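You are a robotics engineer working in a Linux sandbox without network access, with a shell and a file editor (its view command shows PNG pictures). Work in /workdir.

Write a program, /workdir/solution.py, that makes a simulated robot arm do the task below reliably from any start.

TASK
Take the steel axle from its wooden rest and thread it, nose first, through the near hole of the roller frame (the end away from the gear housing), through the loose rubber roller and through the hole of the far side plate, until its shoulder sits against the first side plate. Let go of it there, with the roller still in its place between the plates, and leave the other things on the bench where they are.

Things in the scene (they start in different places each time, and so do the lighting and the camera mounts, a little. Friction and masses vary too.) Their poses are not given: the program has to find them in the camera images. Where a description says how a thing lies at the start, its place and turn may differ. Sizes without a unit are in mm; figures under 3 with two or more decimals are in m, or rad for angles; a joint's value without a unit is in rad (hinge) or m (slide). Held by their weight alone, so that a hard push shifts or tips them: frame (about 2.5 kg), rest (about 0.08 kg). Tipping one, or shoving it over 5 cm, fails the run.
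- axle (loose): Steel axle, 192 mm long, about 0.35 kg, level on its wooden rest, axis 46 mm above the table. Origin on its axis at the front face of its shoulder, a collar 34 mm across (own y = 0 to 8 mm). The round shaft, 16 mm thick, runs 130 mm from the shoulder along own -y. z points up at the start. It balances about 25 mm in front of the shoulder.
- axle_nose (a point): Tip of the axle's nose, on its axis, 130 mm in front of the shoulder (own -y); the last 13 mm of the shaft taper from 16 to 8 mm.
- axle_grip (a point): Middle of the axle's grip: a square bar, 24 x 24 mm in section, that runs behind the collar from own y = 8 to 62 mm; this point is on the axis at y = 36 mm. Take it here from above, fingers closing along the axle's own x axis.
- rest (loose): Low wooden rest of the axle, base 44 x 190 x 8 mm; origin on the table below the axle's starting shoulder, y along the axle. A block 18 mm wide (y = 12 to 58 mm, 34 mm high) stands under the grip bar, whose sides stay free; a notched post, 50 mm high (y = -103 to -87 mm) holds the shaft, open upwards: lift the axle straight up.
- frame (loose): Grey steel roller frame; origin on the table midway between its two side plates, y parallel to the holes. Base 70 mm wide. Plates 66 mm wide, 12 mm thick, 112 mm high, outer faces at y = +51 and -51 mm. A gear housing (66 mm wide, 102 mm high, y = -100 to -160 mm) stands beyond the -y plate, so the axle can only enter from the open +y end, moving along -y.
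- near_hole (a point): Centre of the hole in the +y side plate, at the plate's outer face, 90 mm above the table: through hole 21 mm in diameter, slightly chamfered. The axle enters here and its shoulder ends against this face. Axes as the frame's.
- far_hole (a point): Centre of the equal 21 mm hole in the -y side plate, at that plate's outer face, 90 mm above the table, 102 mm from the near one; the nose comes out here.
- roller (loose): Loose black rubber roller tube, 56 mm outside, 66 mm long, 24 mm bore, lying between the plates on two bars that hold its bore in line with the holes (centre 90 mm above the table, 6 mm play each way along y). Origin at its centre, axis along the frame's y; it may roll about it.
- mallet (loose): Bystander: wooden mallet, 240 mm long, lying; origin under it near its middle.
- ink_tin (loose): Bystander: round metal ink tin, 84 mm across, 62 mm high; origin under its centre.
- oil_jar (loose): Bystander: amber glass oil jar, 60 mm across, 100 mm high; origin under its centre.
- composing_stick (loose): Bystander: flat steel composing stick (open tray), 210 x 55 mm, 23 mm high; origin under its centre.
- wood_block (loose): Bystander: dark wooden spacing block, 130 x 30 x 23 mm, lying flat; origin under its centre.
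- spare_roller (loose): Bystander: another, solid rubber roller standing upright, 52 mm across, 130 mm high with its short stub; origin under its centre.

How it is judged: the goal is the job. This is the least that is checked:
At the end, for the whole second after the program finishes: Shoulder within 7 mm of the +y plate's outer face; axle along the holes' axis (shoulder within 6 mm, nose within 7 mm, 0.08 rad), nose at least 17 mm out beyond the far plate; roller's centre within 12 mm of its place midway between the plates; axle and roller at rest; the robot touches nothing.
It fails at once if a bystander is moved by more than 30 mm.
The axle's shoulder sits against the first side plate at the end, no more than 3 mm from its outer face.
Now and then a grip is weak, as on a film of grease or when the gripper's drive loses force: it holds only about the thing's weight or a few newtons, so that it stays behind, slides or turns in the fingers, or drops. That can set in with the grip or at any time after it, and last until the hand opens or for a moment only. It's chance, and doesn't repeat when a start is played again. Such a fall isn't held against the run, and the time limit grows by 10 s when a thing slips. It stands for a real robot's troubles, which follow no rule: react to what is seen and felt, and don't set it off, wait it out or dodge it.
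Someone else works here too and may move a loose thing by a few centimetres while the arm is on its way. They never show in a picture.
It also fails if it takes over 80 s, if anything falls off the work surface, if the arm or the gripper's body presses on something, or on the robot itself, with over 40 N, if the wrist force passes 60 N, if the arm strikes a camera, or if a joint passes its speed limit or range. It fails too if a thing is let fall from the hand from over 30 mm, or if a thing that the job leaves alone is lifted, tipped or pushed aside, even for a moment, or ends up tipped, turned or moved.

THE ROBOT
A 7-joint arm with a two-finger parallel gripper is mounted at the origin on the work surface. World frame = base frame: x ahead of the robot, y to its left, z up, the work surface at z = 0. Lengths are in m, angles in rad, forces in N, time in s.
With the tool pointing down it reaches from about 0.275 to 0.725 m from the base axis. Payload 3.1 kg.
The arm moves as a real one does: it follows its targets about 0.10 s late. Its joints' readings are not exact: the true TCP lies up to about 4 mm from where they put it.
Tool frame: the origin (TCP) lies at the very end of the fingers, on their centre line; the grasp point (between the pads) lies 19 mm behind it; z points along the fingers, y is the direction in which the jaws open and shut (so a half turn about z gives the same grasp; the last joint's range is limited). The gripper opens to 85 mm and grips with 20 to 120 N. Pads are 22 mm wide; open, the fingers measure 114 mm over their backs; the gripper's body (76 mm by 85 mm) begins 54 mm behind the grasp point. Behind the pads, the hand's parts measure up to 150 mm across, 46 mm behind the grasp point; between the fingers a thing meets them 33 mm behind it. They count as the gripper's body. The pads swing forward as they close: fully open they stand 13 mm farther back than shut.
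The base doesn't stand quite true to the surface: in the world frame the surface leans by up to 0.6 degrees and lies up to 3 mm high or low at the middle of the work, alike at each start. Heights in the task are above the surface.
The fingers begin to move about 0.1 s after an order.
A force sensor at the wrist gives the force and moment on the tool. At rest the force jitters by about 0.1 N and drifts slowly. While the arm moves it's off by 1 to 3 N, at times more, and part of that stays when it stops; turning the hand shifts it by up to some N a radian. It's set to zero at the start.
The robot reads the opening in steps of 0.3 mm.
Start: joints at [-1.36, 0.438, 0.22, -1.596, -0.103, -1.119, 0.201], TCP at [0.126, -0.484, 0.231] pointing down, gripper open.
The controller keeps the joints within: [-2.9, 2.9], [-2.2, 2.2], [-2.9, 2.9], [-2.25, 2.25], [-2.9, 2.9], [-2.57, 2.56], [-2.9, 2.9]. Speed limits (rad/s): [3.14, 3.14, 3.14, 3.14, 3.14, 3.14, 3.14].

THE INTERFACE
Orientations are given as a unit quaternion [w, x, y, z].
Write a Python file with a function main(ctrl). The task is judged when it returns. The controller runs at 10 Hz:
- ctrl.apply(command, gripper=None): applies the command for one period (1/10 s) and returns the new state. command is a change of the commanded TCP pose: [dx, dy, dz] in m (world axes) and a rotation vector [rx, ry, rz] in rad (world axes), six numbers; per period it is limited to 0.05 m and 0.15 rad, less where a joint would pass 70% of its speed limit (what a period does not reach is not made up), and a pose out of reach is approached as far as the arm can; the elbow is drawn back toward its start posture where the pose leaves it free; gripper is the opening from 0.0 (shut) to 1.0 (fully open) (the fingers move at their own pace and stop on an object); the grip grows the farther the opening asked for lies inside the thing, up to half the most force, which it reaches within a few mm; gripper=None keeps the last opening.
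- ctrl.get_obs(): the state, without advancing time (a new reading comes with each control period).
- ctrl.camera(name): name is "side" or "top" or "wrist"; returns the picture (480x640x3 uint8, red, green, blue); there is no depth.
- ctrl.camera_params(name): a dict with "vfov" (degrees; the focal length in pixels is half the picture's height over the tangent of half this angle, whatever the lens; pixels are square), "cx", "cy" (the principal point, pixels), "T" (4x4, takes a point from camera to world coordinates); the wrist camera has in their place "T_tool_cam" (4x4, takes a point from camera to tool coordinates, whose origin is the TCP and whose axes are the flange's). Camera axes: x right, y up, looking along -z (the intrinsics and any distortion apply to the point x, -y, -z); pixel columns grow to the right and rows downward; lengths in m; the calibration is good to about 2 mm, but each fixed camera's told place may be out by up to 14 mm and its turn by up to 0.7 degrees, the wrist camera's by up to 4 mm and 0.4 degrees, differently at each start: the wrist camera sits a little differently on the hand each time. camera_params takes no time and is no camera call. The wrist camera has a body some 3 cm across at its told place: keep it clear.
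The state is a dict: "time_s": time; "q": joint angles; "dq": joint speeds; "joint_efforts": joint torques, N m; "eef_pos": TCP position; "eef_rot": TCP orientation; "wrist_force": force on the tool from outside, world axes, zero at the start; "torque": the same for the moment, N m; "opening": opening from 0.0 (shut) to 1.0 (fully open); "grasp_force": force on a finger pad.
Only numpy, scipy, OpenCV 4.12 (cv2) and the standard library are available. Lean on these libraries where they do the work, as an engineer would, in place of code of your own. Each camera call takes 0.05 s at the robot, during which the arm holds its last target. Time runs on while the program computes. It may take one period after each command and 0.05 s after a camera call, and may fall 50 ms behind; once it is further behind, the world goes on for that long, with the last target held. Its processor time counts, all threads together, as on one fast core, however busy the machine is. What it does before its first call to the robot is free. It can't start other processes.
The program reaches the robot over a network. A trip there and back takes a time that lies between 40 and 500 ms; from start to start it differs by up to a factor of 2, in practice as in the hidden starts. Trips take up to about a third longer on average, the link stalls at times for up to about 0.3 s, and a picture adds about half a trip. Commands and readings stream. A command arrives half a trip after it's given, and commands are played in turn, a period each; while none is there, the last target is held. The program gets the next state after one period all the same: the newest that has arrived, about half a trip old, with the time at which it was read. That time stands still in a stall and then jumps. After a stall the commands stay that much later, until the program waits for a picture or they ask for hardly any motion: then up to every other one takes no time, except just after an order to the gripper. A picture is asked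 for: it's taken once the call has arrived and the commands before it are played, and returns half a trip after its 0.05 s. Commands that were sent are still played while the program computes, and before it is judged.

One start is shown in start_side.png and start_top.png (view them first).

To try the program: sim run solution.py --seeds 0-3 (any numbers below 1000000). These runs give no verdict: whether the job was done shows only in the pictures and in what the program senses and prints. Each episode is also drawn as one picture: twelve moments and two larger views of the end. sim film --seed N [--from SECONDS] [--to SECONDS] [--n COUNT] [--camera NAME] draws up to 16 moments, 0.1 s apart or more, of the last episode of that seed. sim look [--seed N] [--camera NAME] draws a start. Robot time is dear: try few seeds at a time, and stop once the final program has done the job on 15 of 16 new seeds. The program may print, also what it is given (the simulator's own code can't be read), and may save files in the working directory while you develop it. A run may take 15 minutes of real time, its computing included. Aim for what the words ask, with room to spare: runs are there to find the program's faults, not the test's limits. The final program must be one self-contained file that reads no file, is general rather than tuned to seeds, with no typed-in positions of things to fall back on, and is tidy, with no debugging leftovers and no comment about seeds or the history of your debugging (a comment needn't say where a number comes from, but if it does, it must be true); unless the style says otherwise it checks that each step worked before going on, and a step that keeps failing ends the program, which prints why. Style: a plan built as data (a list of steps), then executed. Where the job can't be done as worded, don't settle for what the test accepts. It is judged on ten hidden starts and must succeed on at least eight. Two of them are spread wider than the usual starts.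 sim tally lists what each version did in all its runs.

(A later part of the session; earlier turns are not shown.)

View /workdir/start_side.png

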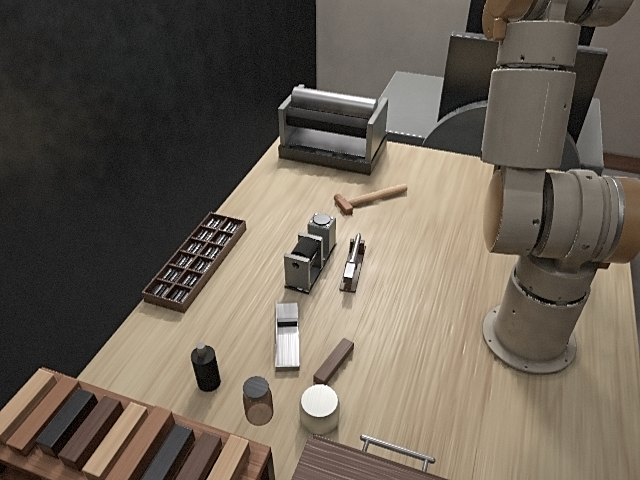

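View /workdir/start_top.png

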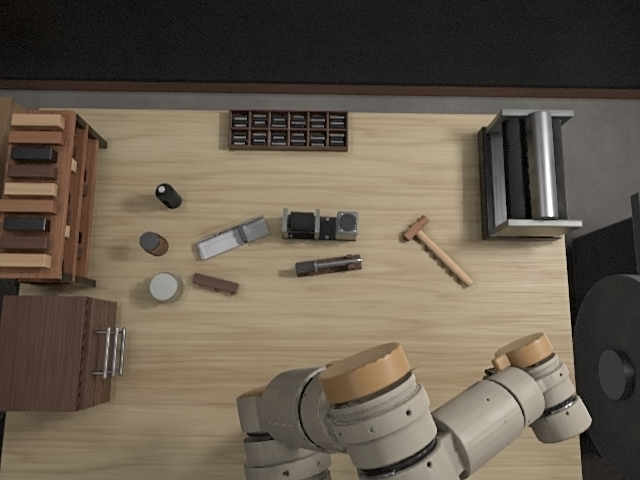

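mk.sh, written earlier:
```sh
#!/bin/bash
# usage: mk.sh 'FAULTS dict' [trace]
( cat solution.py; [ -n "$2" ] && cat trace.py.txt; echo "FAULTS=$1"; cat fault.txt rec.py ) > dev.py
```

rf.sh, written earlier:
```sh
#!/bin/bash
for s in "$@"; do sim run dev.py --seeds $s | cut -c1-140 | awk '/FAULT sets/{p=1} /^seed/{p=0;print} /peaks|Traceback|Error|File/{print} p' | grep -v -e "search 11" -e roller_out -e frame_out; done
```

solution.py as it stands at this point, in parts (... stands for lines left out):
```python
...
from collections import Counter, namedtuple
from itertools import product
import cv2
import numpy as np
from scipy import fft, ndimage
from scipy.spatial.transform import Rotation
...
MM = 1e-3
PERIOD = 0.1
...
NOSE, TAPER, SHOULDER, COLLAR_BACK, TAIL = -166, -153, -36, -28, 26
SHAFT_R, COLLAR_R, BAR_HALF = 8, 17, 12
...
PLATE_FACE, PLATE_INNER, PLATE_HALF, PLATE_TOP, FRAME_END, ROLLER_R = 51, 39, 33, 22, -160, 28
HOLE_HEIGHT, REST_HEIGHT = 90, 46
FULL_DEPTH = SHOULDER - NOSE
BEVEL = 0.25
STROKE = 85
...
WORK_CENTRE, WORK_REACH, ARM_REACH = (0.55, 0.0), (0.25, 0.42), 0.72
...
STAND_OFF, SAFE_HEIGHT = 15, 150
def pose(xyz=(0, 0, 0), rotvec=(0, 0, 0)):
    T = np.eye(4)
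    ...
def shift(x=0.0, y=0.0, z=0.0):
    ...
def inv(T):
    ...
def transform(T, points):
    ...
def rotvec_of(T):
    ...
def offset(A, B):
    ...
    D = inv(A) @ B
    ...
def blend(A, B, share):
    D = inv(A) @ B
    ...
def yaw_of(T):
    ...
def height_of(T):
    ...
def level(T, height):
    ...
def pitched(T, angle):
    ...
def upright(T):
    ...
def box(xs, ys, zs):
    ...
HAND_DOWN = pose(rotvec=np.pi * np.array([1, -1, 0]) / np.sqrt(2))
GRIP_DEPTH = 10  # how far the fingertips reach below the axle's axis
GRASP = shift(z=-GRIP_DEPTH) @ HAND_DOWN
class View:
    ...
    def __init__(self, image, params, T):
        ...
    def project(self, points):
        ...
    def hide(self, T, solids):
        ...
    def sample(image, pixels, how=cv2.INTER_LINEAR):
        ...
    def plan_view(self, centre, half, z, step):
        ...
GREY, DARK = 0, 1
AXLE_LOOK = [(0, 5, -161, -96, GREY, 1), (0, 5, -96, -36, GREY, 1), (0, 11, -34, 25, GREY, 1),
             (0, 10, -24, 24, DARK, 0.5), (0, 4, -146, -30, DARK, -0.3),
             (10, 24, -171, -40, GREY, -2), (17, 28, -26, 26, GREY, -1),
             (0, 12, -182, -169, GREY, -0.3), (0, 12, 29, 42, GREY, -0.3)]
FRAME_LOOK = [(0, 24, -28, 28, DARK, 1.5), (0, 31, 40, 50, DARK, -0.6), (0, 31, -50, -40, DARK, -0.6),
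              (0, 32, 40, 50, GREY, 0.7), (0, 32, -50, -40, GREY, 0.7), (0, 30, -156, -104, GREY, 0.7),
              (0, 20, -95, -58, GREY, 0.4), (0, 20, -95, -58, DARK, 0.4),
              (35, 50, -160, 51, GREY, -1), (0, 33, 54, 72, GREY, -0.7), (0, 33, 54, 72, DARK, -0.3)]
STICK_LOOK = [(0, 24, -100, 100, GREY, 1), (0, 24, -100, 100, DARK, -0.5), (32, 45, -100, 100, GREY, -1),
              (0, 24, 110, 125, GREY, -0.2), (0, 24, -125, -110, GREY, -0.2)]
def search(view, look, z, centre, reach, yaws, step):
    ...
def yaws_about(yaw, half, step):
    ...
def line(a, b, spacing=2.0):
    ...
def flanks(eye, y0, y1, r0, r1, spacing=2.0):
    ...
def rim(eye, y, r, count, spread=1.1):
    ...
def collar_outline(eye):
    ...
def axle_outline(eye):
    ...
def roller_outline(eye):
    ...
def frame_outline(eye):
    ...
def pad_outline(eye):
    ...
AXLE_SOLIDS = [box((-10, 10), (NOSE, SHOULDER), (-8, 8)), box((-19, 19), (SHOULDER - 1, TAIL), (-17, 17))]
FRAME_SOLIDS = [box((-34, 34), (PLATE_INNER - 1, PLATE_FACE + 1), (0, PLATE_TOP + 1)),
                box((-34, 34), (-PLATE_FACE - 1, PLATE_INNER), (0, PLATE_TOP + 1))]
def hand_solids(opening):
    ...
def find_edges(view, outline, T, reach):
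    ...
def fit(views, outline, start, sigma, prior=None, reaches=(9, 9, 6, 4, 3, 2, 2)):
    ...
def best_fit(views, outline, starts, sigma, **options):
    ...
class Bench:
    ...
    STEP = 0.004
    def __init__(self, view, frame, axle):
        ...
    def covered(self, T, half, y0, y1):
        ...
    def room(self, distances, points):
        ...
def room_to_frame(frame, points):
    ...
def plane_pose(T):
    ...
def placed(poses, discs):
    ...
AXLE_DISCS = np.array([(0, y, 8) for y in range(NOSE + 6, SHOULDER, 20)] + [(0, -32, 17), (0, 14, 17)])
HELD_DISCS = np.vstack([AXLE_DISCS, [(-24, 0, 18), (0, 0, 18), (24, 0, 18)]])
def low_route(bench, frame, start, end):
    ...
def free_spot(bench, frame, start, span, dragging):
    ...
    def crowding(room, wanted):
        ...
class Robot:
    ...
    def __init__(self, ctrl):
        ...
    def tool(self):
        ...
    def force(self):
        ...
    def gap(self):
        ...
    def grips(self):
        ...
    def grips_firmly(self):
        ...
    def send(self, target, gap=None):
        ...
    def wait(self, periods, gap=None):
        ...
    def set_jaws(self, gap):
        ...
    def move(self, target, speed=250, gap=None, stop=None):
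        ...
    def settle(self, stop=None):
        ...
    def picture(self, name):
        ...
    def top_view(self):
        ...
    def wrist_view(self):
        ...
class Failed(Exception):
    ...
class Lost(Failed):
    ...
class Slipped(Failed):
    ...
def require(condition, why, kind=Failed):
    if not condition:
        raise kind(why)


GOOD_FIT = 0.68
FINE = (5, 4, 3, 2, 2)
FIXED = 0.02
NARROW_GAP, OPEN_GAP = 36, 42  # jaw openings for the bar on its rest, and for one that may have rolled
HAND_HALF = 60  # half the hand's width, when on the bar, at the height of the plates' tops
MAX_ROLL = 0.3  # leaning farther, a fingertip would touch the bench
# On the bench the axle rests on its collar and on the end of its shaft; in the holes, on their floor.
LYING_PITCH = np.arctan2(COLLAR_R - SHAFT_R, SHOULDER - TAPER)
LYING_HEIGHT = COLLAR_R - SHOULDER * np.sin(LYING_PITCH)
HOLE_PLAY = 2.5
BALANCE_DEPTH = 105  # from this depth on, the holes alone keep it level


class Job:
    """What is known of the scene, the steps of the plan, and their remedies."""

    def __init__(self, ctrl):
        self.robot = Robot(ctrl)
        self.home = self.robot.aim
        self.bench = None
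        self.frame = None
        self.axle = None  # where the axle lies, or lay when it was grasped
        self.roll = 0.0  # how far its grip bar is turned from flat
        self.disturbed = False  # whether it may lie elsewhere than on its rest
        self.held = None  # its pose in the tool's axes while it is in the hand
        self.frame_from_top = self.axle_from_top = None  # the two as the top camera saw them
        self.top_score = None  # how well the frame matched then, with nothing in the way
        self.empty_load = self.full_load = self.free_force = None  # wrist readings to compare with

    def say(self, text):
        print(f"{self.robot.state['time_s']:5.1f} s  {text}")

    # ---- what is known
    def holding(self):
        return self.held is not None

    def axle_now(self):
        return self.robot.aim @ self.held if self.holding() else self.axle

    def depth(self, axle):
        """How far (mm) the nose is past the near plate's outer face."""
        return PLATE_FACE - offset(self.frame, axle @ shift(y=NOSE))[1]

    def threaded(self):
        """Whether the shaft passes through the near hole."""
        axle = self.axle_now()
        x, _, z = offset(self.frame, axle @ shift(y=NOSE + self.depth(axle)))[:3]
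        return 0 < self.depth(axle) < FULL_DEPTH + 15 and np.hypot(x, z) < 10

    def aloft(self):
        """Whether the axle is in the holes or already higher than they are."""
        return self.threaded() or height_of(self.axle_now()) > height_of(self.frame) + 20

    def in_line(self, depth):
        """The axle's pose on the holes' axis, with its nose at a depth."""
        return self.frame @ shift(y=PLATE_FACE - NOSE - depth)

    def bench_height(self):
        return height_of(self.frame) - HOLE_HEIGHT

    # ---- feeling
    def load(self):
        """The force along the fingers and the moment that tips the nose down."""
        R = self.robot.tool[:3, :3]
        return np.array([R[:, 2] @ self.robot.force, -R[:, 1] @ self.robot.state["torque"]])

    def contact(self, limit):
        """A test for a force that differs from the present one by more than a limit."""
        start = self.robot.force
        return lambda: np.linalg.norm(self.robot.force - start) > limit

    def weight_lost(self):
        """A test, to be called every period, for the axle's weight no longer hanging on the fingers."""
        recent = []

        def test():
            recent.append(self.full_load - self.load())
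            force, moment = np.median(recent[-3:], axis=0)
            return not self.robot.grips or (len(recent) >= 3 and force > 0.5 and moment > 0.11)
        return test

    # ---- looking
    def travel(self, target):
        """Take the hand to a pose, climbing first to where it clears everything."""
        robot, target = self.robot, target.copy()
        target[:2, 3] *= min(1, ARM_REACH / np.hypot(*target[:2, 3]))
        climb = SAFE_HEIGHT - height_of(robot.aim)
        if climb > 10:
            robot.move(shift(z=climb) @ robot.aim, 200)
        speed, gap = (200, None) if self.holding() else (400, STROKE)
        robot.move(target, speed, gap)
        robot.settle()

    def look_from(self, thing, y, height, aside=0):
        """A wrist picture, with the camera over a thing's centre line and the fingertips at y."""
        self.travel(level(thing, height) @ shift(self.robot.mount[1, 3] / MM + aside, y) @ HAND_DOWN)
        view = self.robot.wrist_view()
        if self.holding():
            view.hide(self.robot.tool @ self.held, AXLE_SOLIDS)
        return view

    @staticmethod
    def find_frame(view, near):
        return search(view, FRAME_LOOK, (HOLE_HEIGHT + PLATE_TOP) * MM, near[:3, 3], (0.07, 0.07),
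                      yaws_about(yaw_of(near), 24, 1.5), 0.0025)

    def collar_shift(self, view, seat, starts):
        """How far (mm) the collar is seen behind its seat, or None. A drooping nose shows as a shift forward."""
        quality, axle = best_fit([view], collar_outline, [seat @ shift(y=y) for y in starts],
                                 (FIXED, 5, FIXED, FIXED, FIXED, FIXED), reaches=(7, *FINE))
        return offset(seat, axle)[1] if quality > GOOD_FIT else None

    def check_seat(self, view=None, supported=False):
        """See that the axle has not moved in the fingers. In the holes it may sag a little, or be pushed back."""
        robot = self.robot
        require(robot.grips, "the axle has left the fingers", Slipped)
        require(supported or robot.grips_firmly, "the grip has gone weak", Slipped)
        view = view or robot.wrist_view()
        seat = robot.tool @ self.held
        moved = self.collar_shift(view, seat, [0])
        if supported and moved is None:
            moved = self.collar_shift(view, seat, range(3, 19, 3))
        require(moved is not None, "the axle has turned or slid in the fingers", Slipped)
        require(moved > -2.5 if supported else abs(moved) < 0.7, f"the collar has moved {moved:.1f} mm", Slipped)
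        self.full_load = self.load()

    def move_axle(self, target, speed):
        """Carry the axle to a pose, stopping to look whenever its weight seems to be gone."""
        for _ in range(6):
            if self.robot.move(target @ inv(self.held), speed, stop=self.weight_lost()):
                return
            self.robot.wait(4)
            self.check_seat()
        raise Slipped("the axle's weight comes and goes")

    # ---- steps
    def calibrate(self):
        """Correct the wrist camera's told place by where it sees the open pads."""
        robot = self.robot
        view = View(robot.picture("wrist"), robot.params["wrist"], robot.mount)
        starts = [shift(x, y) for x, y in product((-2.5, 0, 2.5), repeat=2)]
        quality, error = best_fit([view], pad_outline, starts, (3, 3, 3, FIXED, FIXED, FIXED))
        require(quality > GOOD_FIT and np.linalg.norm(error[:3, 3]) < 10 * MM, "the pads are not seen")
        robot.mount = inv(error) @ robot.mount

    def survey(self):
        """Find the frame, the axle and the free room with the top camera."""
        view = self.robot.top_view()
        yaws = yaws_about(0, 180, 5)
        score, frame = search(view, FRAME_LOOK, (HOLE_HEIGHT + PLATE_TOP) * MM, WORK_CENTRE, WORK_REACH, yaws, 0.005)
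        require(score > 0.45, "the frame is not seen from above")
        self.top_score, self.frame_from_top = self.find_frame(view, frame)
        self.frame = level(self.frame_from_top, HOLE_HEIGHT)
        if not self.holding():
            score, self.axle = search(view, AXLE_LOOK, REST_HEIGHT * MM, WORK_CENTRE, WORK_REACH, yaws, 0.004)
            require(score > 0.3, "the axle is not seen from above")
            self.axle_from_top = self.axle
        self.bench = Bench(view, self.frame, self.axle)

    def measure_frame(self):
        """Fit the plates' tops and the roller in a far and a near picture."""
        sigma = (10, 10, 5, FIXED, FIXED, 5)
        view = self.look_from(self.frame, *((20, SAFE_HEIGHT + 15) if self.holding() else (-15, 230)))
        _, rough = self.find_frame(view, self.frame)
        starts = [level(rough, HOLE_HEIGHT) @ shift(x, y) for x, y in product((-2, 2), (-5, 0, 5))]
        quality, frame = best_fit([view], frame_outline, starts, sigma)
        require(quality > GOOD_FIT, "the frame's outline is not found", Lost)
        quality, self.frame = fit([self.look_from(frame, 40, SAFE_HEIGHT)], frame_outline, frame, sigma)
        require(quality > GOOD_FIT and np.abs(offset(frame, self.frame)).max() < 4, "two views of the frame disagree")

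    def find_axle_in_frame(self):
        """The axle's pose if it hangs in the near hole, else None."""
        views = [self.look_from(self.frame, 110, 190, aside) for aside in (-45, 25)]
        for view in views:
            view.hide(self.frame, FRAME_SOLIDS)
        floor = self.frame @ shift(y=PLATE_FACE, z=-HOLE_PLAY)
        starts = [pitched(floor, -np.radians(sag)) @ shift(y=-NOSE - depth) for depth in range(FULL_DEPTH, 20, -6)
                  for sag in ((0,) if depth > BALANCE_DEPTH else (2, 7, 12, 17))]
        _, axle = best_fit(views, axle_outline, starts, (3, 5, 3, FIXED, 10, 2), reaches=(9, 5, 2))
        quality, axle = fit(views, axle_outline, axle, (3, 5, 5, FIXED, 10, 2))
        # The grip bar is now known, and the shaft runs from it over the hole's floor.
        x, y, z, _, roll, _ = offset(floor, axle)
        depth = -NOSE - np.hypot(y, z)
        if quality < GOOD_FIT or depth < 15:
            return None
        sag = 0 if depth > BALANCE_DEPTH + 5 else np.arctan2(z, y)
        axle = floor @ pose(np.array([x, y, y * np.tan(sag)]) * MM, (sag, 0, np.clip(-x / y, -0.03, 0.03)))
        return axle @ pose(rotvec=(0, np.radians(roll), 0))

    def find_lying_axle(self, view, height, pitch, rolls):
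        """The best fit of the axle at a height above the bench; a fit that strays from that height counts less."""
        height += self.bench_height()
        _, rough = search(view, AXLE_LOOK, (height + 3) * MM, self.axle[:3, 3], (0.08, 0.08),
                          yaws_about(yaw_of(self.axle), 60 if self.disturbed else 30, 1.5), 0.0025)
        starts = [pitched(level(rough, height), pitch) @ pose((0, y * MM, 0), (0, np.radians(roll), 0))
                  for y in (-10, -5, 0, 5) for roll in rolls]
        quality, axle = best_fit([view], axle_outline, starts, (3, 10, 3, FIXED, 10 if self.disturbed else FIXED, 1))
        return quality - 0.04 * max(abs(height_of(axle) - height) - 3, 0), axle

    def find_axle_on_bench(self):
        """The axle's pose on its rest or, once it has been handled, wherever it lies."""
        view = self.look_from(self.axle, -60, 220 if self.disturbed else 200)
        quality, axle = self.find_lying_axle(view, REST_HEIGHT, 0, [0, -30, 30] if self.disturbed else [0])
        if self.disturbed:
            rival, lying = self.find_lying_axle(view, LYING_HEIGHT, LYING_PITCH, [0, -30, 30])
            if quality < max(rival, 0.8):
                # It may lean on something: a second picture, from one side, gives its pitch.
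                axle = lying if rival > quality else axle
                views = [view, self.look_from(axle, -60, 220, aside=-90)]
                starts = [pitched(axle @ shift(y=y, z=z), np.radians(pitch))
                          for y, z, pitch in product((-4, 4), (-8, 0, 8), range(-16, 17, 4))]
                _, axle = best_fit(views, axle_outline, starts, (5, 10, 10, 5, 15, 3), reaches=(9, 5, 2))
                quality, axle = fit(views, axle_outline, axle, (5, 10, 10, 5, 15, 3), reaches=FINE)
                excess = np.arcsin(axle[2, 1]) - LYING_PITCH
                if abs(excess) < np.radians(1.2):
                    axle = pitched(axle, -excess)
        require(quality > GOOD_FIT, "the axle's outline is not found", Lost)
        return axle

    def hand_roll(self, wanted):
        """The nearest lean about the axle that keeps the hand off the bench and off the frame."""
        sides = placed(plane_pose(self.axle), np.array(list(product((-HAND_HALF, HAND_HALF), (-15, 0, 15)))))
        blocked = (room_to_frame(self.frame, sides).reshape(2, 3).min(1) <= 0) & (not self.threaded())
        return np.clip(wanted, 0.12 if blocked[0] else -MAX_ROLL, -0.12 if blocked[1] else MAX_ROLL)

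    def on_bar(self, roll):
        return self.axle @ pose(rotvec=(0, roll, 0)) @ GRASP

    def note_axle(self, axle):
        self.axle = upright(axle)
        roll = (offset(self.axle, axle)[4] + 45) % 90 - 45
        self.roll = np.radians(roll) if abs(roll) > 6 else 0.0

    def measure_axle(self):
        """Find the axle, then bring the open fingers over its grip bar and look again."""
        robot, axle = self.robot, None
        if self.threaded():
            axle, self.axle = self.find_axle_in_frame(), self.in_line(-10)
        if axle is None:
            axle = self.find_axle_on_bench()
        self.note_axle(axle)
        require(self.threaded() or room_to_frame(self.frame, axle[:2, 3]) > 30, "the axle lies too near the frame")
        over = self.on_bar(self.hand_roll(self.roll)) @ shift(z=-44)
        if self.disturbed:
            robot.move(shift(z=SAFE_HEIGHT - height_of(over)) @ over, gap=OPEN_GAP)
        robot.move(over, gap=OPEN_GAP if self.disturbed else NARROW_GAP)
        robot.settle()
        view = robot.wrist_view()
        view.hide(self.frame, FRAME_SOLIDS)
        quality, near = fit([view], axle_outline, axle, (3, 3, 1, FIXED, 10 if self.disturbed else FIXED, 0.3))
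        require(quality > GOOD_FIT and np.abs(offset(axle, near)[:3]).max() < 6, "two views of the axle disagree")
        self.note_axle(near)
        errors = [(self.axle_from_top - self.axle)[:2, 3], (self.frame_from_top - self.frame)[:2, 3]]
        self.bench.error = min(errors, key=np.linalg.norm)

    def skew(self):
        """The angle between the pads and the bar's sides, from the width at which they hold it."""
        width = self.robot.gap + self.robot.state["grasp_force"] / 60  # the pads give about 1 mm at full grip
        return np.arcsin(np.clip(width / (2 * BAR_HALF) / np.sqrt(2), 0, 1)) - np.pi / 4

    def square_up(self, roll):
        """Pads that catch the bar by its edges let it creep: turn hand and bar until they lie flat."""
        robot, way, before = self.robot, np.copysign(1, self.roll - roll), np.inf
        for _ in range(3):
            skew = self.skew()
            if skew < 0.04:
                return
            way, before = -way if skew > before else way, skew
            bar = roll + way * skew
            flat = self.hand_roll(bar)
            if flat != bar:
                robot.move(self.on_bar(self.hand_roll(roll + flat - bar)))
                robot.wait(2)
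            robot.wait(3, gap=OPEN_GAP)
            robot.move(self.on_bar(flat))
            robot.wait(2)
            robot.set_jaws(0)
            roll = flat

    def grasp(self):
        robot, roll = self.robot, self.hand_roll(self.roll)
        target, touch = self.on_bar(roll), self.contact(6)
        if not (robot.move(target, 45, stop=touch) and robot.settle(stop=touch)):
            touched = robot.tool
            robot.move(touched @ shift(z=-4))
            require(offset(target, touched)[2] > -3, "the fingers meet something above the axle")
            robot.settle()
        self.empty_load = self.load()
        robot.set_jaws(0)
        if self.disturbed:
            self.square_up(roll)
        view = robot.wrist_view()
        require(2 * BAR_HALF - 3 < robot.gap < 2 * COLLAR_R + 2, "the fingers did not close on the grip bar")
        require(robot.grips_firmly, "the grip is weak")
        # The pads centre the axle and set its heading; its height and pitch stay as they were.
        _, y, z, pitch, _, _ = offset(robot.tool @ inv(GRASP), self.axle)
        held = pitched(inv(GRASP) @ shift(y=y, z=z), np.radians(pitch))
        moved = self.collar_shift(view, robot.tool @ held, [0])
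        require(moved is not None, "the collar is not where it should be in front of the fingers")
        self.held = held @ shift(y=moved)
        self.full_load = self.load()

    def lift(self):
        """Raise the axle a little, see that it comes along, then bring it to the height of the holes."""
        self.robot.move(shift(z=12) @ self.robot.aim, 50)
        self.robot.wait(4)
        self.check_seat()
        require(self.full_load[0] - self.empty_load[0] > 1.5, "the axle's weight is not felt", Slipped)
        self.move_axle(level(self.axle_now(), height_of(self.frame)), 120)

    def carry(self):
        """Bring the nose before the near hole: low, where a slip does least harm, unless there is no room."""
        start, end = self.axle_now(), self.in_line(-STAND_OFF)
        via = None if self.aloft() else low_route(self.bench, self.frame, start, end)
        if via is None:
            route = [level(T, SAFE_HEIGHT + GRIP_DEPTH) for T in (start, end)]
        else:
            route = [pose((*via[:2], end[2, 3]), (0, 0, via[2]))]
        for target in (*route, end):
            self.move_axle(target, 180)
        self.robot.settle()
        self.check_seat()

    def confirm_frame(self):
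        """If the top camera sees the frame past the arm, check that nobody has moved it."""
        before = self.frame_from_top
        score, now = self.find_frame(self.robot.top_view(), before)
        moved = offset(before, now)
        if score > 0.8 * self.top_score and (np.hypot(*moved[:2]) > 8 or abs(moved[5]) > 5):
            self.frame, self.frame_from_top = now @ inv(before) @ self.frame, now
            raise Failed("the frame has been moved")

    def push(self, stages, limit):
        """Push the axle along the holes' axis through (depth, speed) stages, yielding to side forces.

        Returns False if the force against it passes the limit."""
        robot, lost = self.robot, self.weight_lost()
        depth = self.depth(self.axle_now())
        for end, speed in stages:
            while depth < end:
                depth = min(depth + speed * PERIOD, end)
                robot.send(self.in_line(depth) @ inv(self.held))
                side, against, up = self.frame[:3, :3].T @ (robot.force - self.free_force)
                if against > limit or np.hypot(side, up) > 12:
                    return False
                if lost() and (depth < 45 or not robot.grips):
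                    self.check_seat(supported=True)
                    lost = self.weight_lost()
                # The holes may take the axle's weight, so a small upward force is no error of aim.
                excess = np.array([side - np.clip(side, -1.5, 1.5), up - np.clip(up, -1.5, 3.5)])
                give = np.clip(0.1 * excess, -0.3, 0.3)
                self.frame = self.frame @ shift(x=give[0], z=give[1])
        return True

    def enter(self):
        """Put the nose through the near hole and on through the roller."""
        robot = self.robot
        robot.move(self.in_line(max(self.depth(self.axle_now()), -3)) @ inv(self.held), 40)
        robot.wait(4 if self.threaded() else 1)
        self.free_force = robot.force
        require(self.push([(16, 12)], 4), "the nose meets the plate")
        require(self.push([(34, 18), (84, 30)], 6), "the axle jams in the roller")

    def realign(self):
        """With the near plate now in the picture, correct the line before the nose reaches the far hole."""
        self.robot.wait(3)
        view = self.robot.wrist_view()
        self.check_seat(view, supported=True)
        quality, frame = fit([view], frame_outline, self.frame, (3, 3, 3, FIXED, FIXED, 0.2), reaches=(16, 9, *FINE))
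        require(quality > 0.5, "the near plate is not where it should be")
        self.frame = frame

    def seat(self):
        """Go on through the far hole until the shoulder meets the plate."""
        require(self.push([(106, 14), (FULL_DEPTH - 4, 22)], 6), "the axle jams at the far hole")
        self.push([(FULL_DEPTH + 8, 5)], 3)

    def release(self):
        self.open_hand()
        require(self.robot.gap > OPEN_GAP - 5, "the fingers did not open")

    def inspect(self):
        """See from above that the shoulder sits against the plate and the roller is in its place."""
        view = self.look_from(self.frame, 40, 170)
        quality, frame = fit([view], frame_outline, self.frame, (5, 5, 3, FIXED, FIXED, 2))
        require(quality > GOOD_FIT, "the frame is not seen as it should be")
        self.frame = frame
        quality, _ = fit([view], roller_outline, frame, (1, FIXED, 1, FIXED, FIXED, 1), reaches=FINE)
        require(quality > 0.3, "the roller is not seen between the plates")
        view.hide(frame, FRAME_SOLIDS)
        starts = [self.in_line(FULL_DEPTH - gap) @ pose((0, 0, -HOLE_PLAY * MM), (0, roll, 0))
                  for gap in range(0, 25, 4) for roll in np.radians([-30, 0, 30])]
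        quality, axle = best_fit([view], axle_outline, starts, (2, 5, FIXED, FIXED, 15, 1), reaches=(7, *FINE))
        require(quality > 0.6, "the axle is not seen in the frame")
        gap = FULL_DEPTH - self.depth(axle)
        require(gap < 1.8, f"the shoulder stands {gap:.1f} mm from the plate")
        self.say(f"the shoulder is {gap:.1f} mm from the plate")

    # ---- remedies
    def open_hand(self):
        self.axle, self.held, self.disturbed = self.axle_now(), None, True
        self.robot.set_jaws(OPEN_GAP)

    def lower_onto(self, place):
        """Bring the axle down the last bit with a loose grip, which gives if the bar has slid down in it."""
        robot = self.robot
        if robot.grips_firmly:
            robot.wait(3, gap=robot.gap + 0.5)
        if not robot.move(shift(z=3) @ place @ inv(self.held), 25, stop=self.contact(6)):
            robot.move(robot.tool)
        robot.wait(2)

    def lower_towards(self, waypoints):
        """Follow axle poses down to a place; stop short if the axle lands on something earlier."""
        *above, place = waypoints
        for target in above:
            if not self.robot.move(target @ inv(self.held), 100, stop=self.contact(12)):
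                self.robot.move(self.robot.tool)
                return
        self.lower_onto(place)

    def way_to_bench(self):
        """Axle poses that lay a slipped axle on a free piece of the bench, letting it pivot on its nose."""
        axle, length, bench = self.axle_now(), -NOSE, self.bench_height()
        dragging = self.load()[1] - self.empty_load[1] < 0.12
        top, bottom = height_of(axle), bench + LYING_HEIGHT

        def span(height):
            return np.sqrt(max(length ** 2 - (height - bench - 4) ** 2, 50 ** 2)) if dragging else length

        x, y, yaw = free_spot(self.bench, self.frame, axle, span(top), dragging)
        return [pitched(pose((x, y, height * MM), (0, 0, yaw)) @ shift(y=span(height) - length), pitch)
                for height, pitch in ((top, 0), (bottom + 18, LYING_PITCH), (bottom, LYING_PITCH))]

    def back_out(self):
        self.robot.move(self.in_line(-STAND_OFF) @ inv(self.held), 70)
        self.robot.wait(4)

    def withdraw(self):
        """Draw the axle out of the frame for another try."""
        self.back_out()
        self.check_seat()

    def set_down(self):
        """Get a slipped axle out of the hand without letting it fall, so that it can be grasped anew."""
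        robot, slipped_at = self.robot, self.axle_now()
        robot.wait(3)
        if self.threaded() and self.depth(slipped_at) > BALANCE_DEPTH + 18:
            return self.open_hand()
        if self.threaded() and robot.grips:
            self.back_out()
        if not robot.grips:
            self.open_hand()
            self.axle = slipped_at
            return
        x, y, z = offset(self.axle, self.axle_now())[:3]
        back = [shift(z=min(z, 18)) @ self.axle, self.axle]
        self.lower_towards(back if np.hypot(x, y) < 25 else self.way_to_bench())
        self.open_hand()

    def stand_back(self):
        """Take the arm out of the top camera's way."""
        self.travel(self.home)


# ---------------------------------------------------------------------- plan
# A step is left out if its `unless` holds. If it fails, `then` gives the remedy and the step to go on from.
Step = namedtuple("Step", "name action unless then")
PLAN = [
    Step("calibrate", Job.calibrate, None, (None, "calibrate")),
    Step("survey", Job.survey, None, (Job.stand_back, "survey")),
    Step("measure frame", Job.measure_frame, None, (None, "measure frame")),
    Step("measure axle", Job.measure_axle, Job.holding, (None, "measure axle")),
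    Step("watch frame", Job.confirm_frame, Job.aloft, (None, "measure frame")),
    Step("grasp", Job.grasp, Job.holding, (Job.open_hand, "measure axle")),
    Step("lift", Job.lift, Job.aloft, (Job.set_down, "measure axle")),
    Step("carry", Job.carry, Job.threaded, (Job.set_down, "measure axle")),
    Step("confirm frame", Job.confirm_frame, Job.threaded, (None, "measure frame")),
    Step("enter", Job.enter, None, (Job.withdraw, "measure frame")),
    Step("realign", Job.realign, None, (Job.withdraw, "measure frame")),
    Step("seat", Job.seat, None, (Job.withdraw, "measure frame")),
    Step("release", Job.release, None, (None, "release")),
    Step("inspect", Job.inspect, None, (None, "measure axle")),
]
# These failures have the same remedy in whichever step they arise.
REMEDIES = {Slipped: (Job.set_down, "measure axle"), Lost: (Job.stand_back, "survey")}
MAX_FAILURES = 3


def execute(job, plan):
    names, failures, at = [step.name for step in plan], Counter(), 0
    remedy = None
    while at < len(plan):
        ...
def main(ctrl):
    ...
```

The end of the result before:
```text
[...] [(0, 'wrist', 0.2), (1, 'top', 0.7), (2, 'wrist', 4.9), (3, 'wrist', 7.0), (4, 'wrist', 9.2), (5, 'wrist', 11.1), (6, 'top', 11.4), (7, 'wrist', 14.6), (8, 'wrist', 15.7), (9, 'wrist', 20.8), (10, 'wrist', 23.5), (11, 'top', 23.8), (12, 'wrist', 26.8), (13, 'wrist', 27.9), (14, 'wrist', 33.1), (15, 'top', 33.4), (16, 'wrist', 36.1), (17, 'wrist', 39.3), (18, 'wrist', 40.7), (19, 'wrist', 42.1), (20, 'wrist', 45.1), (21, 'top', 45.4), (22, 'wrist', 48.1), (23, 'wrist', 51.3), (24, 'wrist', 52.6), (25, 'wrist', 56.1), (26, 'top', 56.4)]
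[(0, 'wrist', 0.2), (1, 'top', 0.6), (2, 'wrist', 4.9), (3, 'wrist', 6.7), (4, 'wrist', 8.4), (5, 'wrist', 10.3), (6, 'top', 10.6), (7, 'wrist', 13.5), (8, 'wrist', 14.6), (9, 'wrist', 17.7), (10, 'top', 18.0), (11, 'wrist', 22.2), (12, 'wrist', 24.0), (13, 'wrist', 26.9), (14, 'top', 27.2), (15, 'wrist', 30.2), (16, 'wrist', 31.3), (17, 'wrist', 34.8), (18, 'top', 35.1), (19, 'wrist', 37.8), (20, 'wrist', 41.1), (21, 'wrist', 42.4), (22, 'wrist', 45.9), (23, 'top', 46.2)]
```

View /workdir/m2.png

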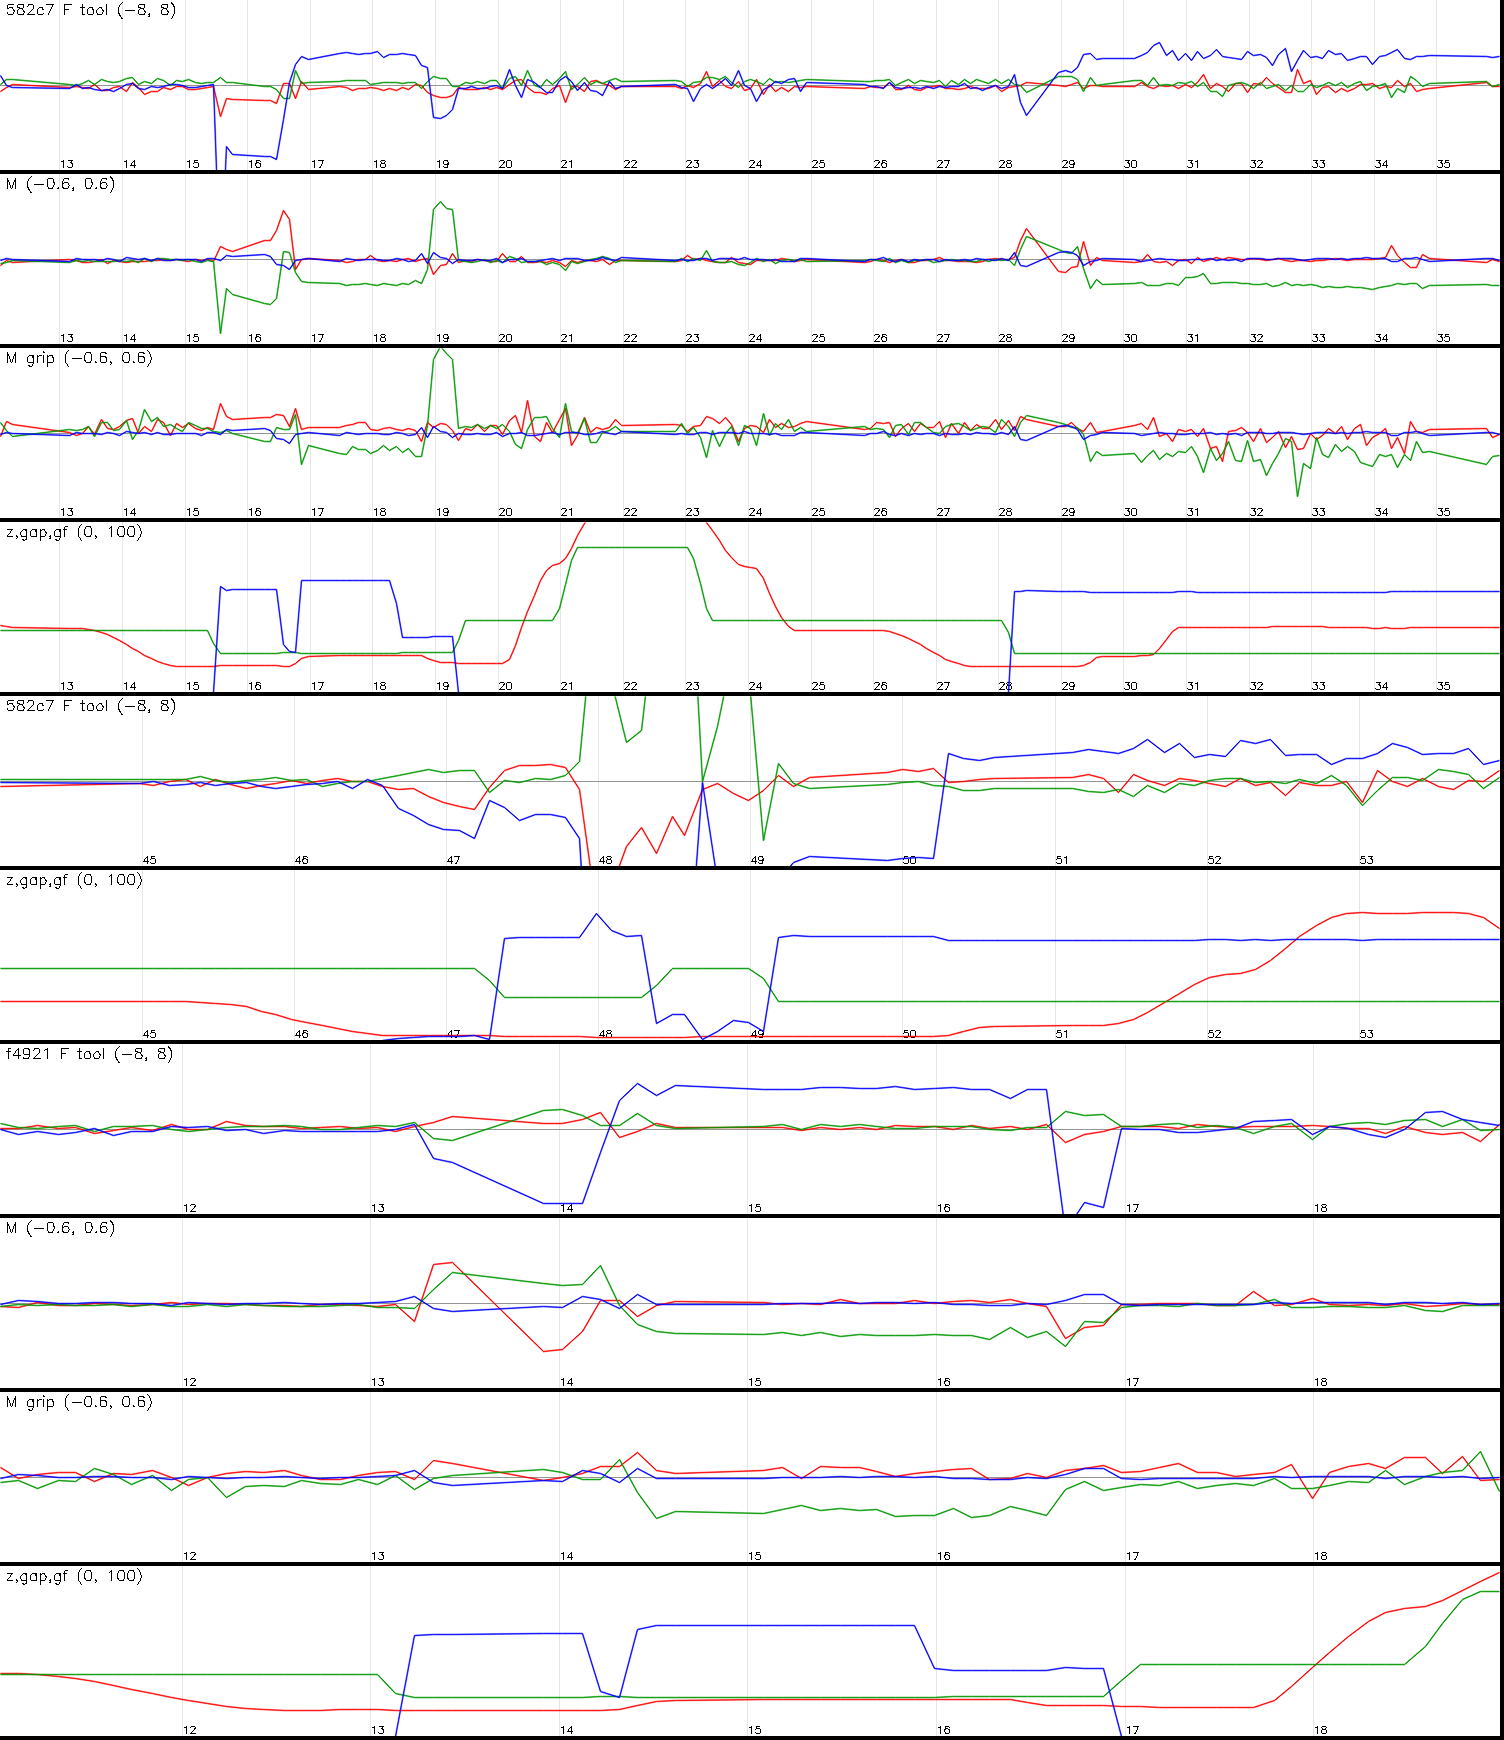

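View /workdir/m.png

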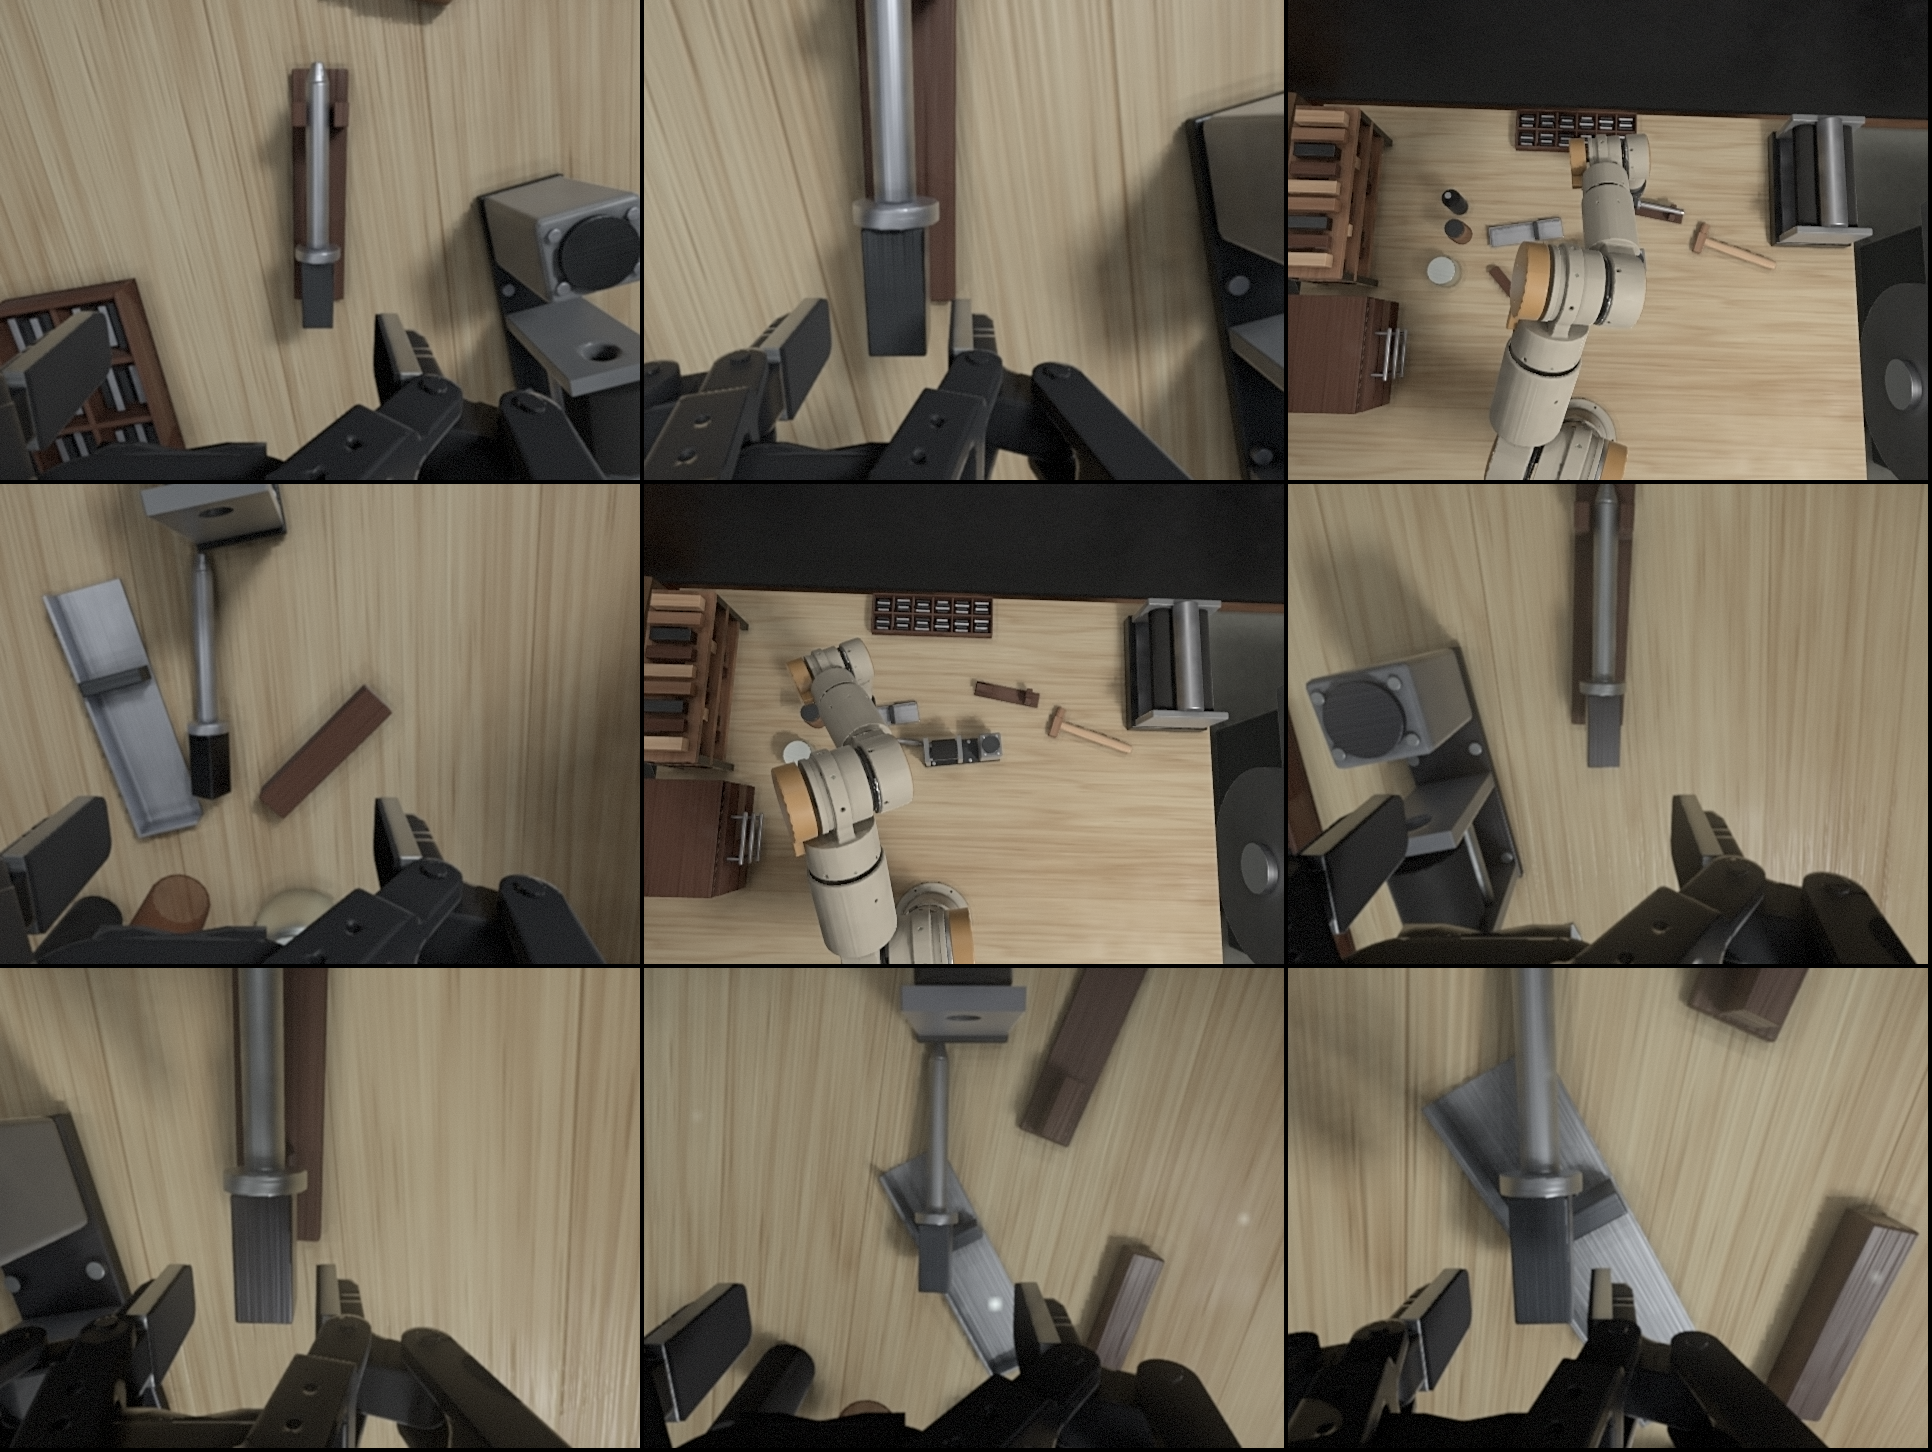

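```bash
cd /workdir; python3 - <<'E'
s=open('solution.py').read()
def rep(a,b,n=1):
    global s
    assert s.count(a)>=1,a
    s=s.replace(a,b)
def between(a,b,new):
    global s
    i=s.index(a); j=s.index(b,i); s=s[:i]+new+s[j:]
rep('''        self.frame_from_top = self.axle''','''        self.pitch_known = True  # whether it was taken from a lie that fixes its pitch
        self.frame_from_top = self.axle''')
rep('''        errors = [(self''','''        height, pitch = height_of(near) - self.bench_height(), np.arcsin(near[2, 1])
        self.pitch_known = any(abs(height - h) < 3.5 and abs(pitch - p) < 0.01
                               for h, p in ((REST_HEIGHT, 0), (LYING_HEIGHT, LYING_PITCH)))
        errors = [(self''')
between("    def grasp(","    def lift(",'''    def note_seat(self, view, held):
        """Take the axle's pose in the hand, slid along its axis to where the collar is seen."""
        moved = self.collar_shift(view, self.robot.tool @ held, (-3, 0, 3))
        require(moved is not None, "the collar is not where it should be in front of the fingers")
        self.held, self.full_load = held @ shift(y=moved), self.load()

    def grasp(self):
        robot, roll = self.robot, self.hand_roll(self.roll)
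        target, touch = self.on_bar(roll), self.contact(3.5)
        free = robot.move(target, 45, stop=touch) and robot.settle(stop=touch)
        if not free:
            touched = robot.tool
            robot.move(touched @ shift(z=-3))
            require(offset(target, touched)[2] > -3, "the fingers meet something above the axle")
            robot.settle()
        self.empty_load = self.load()
        robot.set_jaws(0)
        if self.disturbed and free:
            self.square_up(roll)
        view = robot.wrist_view()
        require(2 * BAR_HALF - 3 < robot.gap < 2 * COLLAR_R + 2, "the fingers did not close on the grip bar")
        require(robot.grips_firmly, "the grip is weak")
        # The pads centre the axle and set its heading; its height and pitch stay as they were.
        _, y, z, pitch, _, _ = offset(robot.tool @ inv(GRASP), self.axle)
        self.note_seat(view, pitched(inv(GRASP) @ shift(y=y, z=z), np.radians(pitch)))

''')
between("    def confirm_frame(","    def push(",'''    def confirm_frame(self):
        """If the top camera sees the frame past the arm, check that nobody has moved it since it was measured."""
        before = self.frame_from_top
        score, now = self.find_frame(self.robot.top_view(), before)
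        moved = offset(before, now)
        if score < 0.8 * self.top_score or (np.hypot(*moved[:2]) < 8 and abs(moved[5]) < 5):
            return
        self.frame_from_top, unbias = now, pose((*-self.bench.error, 0))
        from_old, from_new = (np.hypot(*offset(self.frame, unbias @ T)[:2]) for T in (before, now))
        if from_new > min(from_old - 8, 20):
            self.frame = level(unbias @ now, height_of(self.frame))
            raise Failed("the frame has been moved")

    def feel_nose(self):
        """Find the axle's pitch in the hand by lowering its nose onto the top of the near plate."""
        robot, overlap, radius, margin = self.robot, 10, 7.1, 18  # the taper's radius 10 mm behind the tip
        before, on_plate = (self.in_line(depth) @ shift(z=PLATE_TOP + radius) for depth in (-STAND_OFF, overlap))
        for target in (before, on_plate):
            self.move_axle(target @ shift(z=margin), 120)
        robot.wait(5)
        self.full_load, touch = self.load(), self.weight_lost()
        for z in np.arange(margin, -margin, -0.55):
            robot.send(on_plate @ shift(z=z) @ inv(self.held))
            if touch():
                break
        else:
            raise Failed("the nose does not meet the plate's top")
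        droop = (offset(on_plate, robot.tool @ self.held)[2] + 1) / (-NOSE - overlap)  # it is felt about 1 mm late
        robot.move(shift(z=8) @ robot.aim)
        robot.move(before @ shift(z=z + 8) @ inv(self.held), 120)
        view = robot.wrist_view()
        self.check_seat(view)
        self.note_seat(view, pitched(self.held, droop))
        self.pitch_known = True
        self.say(f"the nose hung {np.degrees(droop):.1f} degrees lower than thought")
        self.move_axle(self.in_line(-STAND_OFF), 120)
        robot.settle()

''')
rep('''        self.back_out()
        self.check_seat()
''','''        self.back_out()
        self.check_seat()
        self.pitch_known = False
''')
rep('''    Step("enter"''','''    Step("feel nose", Job.feel_nose, Job.sure_of_nose, (Job.set_down, "measure axle")),
    Step("enter"''')
rep('''    def in_line(''','''    def sure_of_nose(self):
        return self.pitch_known or self.threaded()

    def in_line(''')
rep("MAX_FAILURES = 3","MAX_FAILURES = 4")
open('solution.py','w').write(s)
E
./mk.sh "{'582c7':('carry',0,'drop'),'875da':('grasp',16,'drop'),'f4921':('survey',0,'both',(30,-30,0),(-25,35,0)),'09bee':('confirm frame',0,'frame',(0,0,9)),'61a09':('carry',0,'drop')}" 1; ./rf.sh 1 9-11 | grep -v -e "search" -e axle_out
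```

```text
seed 1: ran (69.48 s, 2.27 s of it while the program computed)
  peaks (forces smoothed over 0.04 s; joint_speed as a share of its limit): {'wrist_N': 10.81, 'joint_speed': 0.45}
    FAULT sets
     18.1 s  confirm frame: done
     18.1 s  FAULT sets in
     18.8 s  enter: the axle has left the fingers
     27.1 s  measure axle: done
     27.4 s  watch frame: done
            best collar_outline 0.90 [572.76 189.83  33.17   6.27  15.01   3.29] d [-0.    1.85  0.    0.   -0.   -0.  ]
     30.4 s  grasp: done
            best collar_outline 0.73 [571.87 188.67  44.72   6.24  15.08   3.37] d [-0.   -1.63 -0.    0.   -0.   -0.  ]
     31.5 s  lift: the collar has moved -1.6 mm
     41.6 s  measure axle: done
     41.9 s  watch frame: done
            best collar_outline 0.77 [573.71 190.98  34.2    5.83   8.53   3.34] d [-0.    1.31 -0.    0.    0.   -0.  ]
     44.9 s  grasp: done
            best collar_outline 0.83 [573.9  191.31  45.94   5.84   8.51   3.35] d [-0.   -0.05 -0.    0.   -0.   -0.  ]
     46.6 s  lift: done
            best collar_outline 0.80 [536.71 199.35  85.97  -0.11   0.02  10.76] d [-0.   -0.02 -0.    0.   -0.   -0.  ]
     49.6 s  carry: done
     49.9 s  confirm frame: done
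            best collar_outline 0.80 [537.29 201.36 135.79   0.15  -0.15  10.73] d [-0.   -0.03 -0.    0.    0.   -0.  ]
            best collar_outline 0.93 [536.91 203.34 135.97   5.05   0.31  10.73] d [ 0.  5.  0. -0. -0.  0.]
     54.0 s  the nose hung 4.9 degrees lower than thought
     55.2 s  feel nose: done
     60.2 s  enter: done
            best collar_outline 0.93 [555.42 102.43  86.13   0.01   0.01  10.65] d [ 0.    0.08  0.   -0.    0.    0.  ]
     60.8 s  realign: done
     65.0 s  seat: done
     65.6 s  release: done
     67.8 s  the shoulder is -0.2 mm from the plate
     67.8 s  inspect: done
seed 1 drawn, picture: /workdir/pics/film_41_1.png
seed 9: ran (57.2 s, 1.32 s of it while the program computed)
  peaks (forces smoothed over 0.04 s; joint_speed as a share of its limit): {'wrist_N': 14.58, 'joint_speed': 0.31}
    FAULT sets
            best collar_outline 0.83 [ 560.29 -126.28   52.27    0.04    0.02   -6.4 ] d [-0.  -1.5 -0.   0.  -0.  -0. ]
     25.3 s  lift: the collar has moved -1.5 mm
     26.1 s  FAULT sets in
     33.0 s  measure axle: done
     33.4 s  watch frame: done
            best collar_outline 1.00 [ 562.23 -125.04   40.45   -0.01   -0.04   -6.47] d [ 0.    3.16  0.   -0.   -0.    0.  ]
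     36.4 s  grasp: done
            best collar_outline 1.00 [ 562.14 -123.85   51.93    0.07    0.01   -6.45] d [ 0.   -0.09  0.   -0.   -0.    0.  ]
     38.1 s  lift: done
            best collar_outline 0.90 [656.33 215.18  84.91  -0.02   0.17   6.65] d [ 0.   -0.19  0.   -0.   -0.    0.  ]
     42.8 s  carry: done
     43.2 s  confirm frame: done
     48.2 s  enter: done
            best collar_outline 0.93 [669.11 116.59  87.35   0.02  -0.06   6.62] d [ 0.   -0.16  0.   -0.   -0.    0.  ]
     48.8 s  realign: done
     52.6 s  seat: done
     53.3 s  release: done
     55.6 s  the shoulder is 0.3 mm from the plate
     55.6 s  inspect: done
seed 10: ran (35.17 s, 0.59 s of it while the program computed)
  peaks (forces smoothed over 0.04 s; joint_speed as a share of its limit): {'wrist_N': 9.65, 'joint_speed': 0.4}
    FAULT sets
      6.0 s  measure frame: done
     10.5 s  measure axle: done
     10.8 s  watch frame: done
            best collar_outline 0.93 [ 639.98 -118.21   40.17   -0.      0.02   10.17] d [ 0.    2.85  0.   -0.   -0.    0.  ]
     13.9 s  grasp: done
            best collar_outline 0.90 [ 640.18 -117.46   51.87    0.06    0.02   10.18] d [ 0.   -0.09  0.   -0.   -0.    0.  ]
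     15.6 s  lift: done
            best collar_outline 0.87 [487.45 132.08  84.04  -0.01   0.16  -7.63] d [ 0.   -0.28  0.   -0.   -0.    0.  ]
     20.6 s  carry: done
     20.9 s  confirm frame: done
     25.8 s  enter: done
            best collar_outline 0.93 [474.65  33.62  85.54   0.     0.02  -7.64] d [ 0.   -0.15  0.   -0.    0.    0.  ]
     26.5 s  realign: done
     30.4 s  seat: done
     31.1 s  release: done
     33.6 s  the shoulder is 0.2 mm from the plate
     33.6 s  inspect: done
seed 11: ran (62.73 s, 1.07 s of it while the program computed)
  peaks (forces smoothed over 0.04 s; joint_speed as a share of its limit): {'wrist_N': 7.18, 'joint_speed': 0.43}
    FAULT sets
     30.3 s  enter: the nose meets the plate
            best collar_outline 0.97 [459.12  92.93  94.71   0.02  -0.05 -10.35] d [ 0.   -0.14  0.   -0.   -0.    0.  ]
     36.4 s  measure frame: done
            best collar_outline 0.97 [457.54  87.38  85.58  -0.12  -0.04 -10.39] d [ 0.   -0.14  0.   -0.    0.    0.  ]
     40.0 s  carry: done
     40.4 s  confirm frame: done
            best collar_outline 0.97 [457.27  88.33 119.08   0.05  -0.05 -10.51] d [ 0.   -0.12  0.   -0.   -0.    0.  ]
            best collar_outline 0.97 [457.25  88.19 119.09  -0.28  -0.02 -10.51] d [ 0.    2.74  0.   -0.    0.    0.  ]
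     47.3 s  the nose hung -0.3 degrees lower than thought
     48.3 s  feel nose: done
     53.3 s  enter: done
            best collar_outline 0.93 [439.07  -9.69  85.73  -0.01  -0.03 -10.54] d [ 0.   -0.02  0.   -0.   -0.    0.  ]
     54.1 s  realign: done
     58.0 s  seat: done
     58.8 s  release: done
     61.1 s  the shoulder is 0.4 mm from the plate
     61.1 s  inspect: done
seed 9 drawn, picture: /workdir/pics/film_44_9.png
seed 10 drawn, picture: /workdir/pics/film_44_10.png
seed 11 drawn, picture: /workdir/pics/film_44_11.png
```

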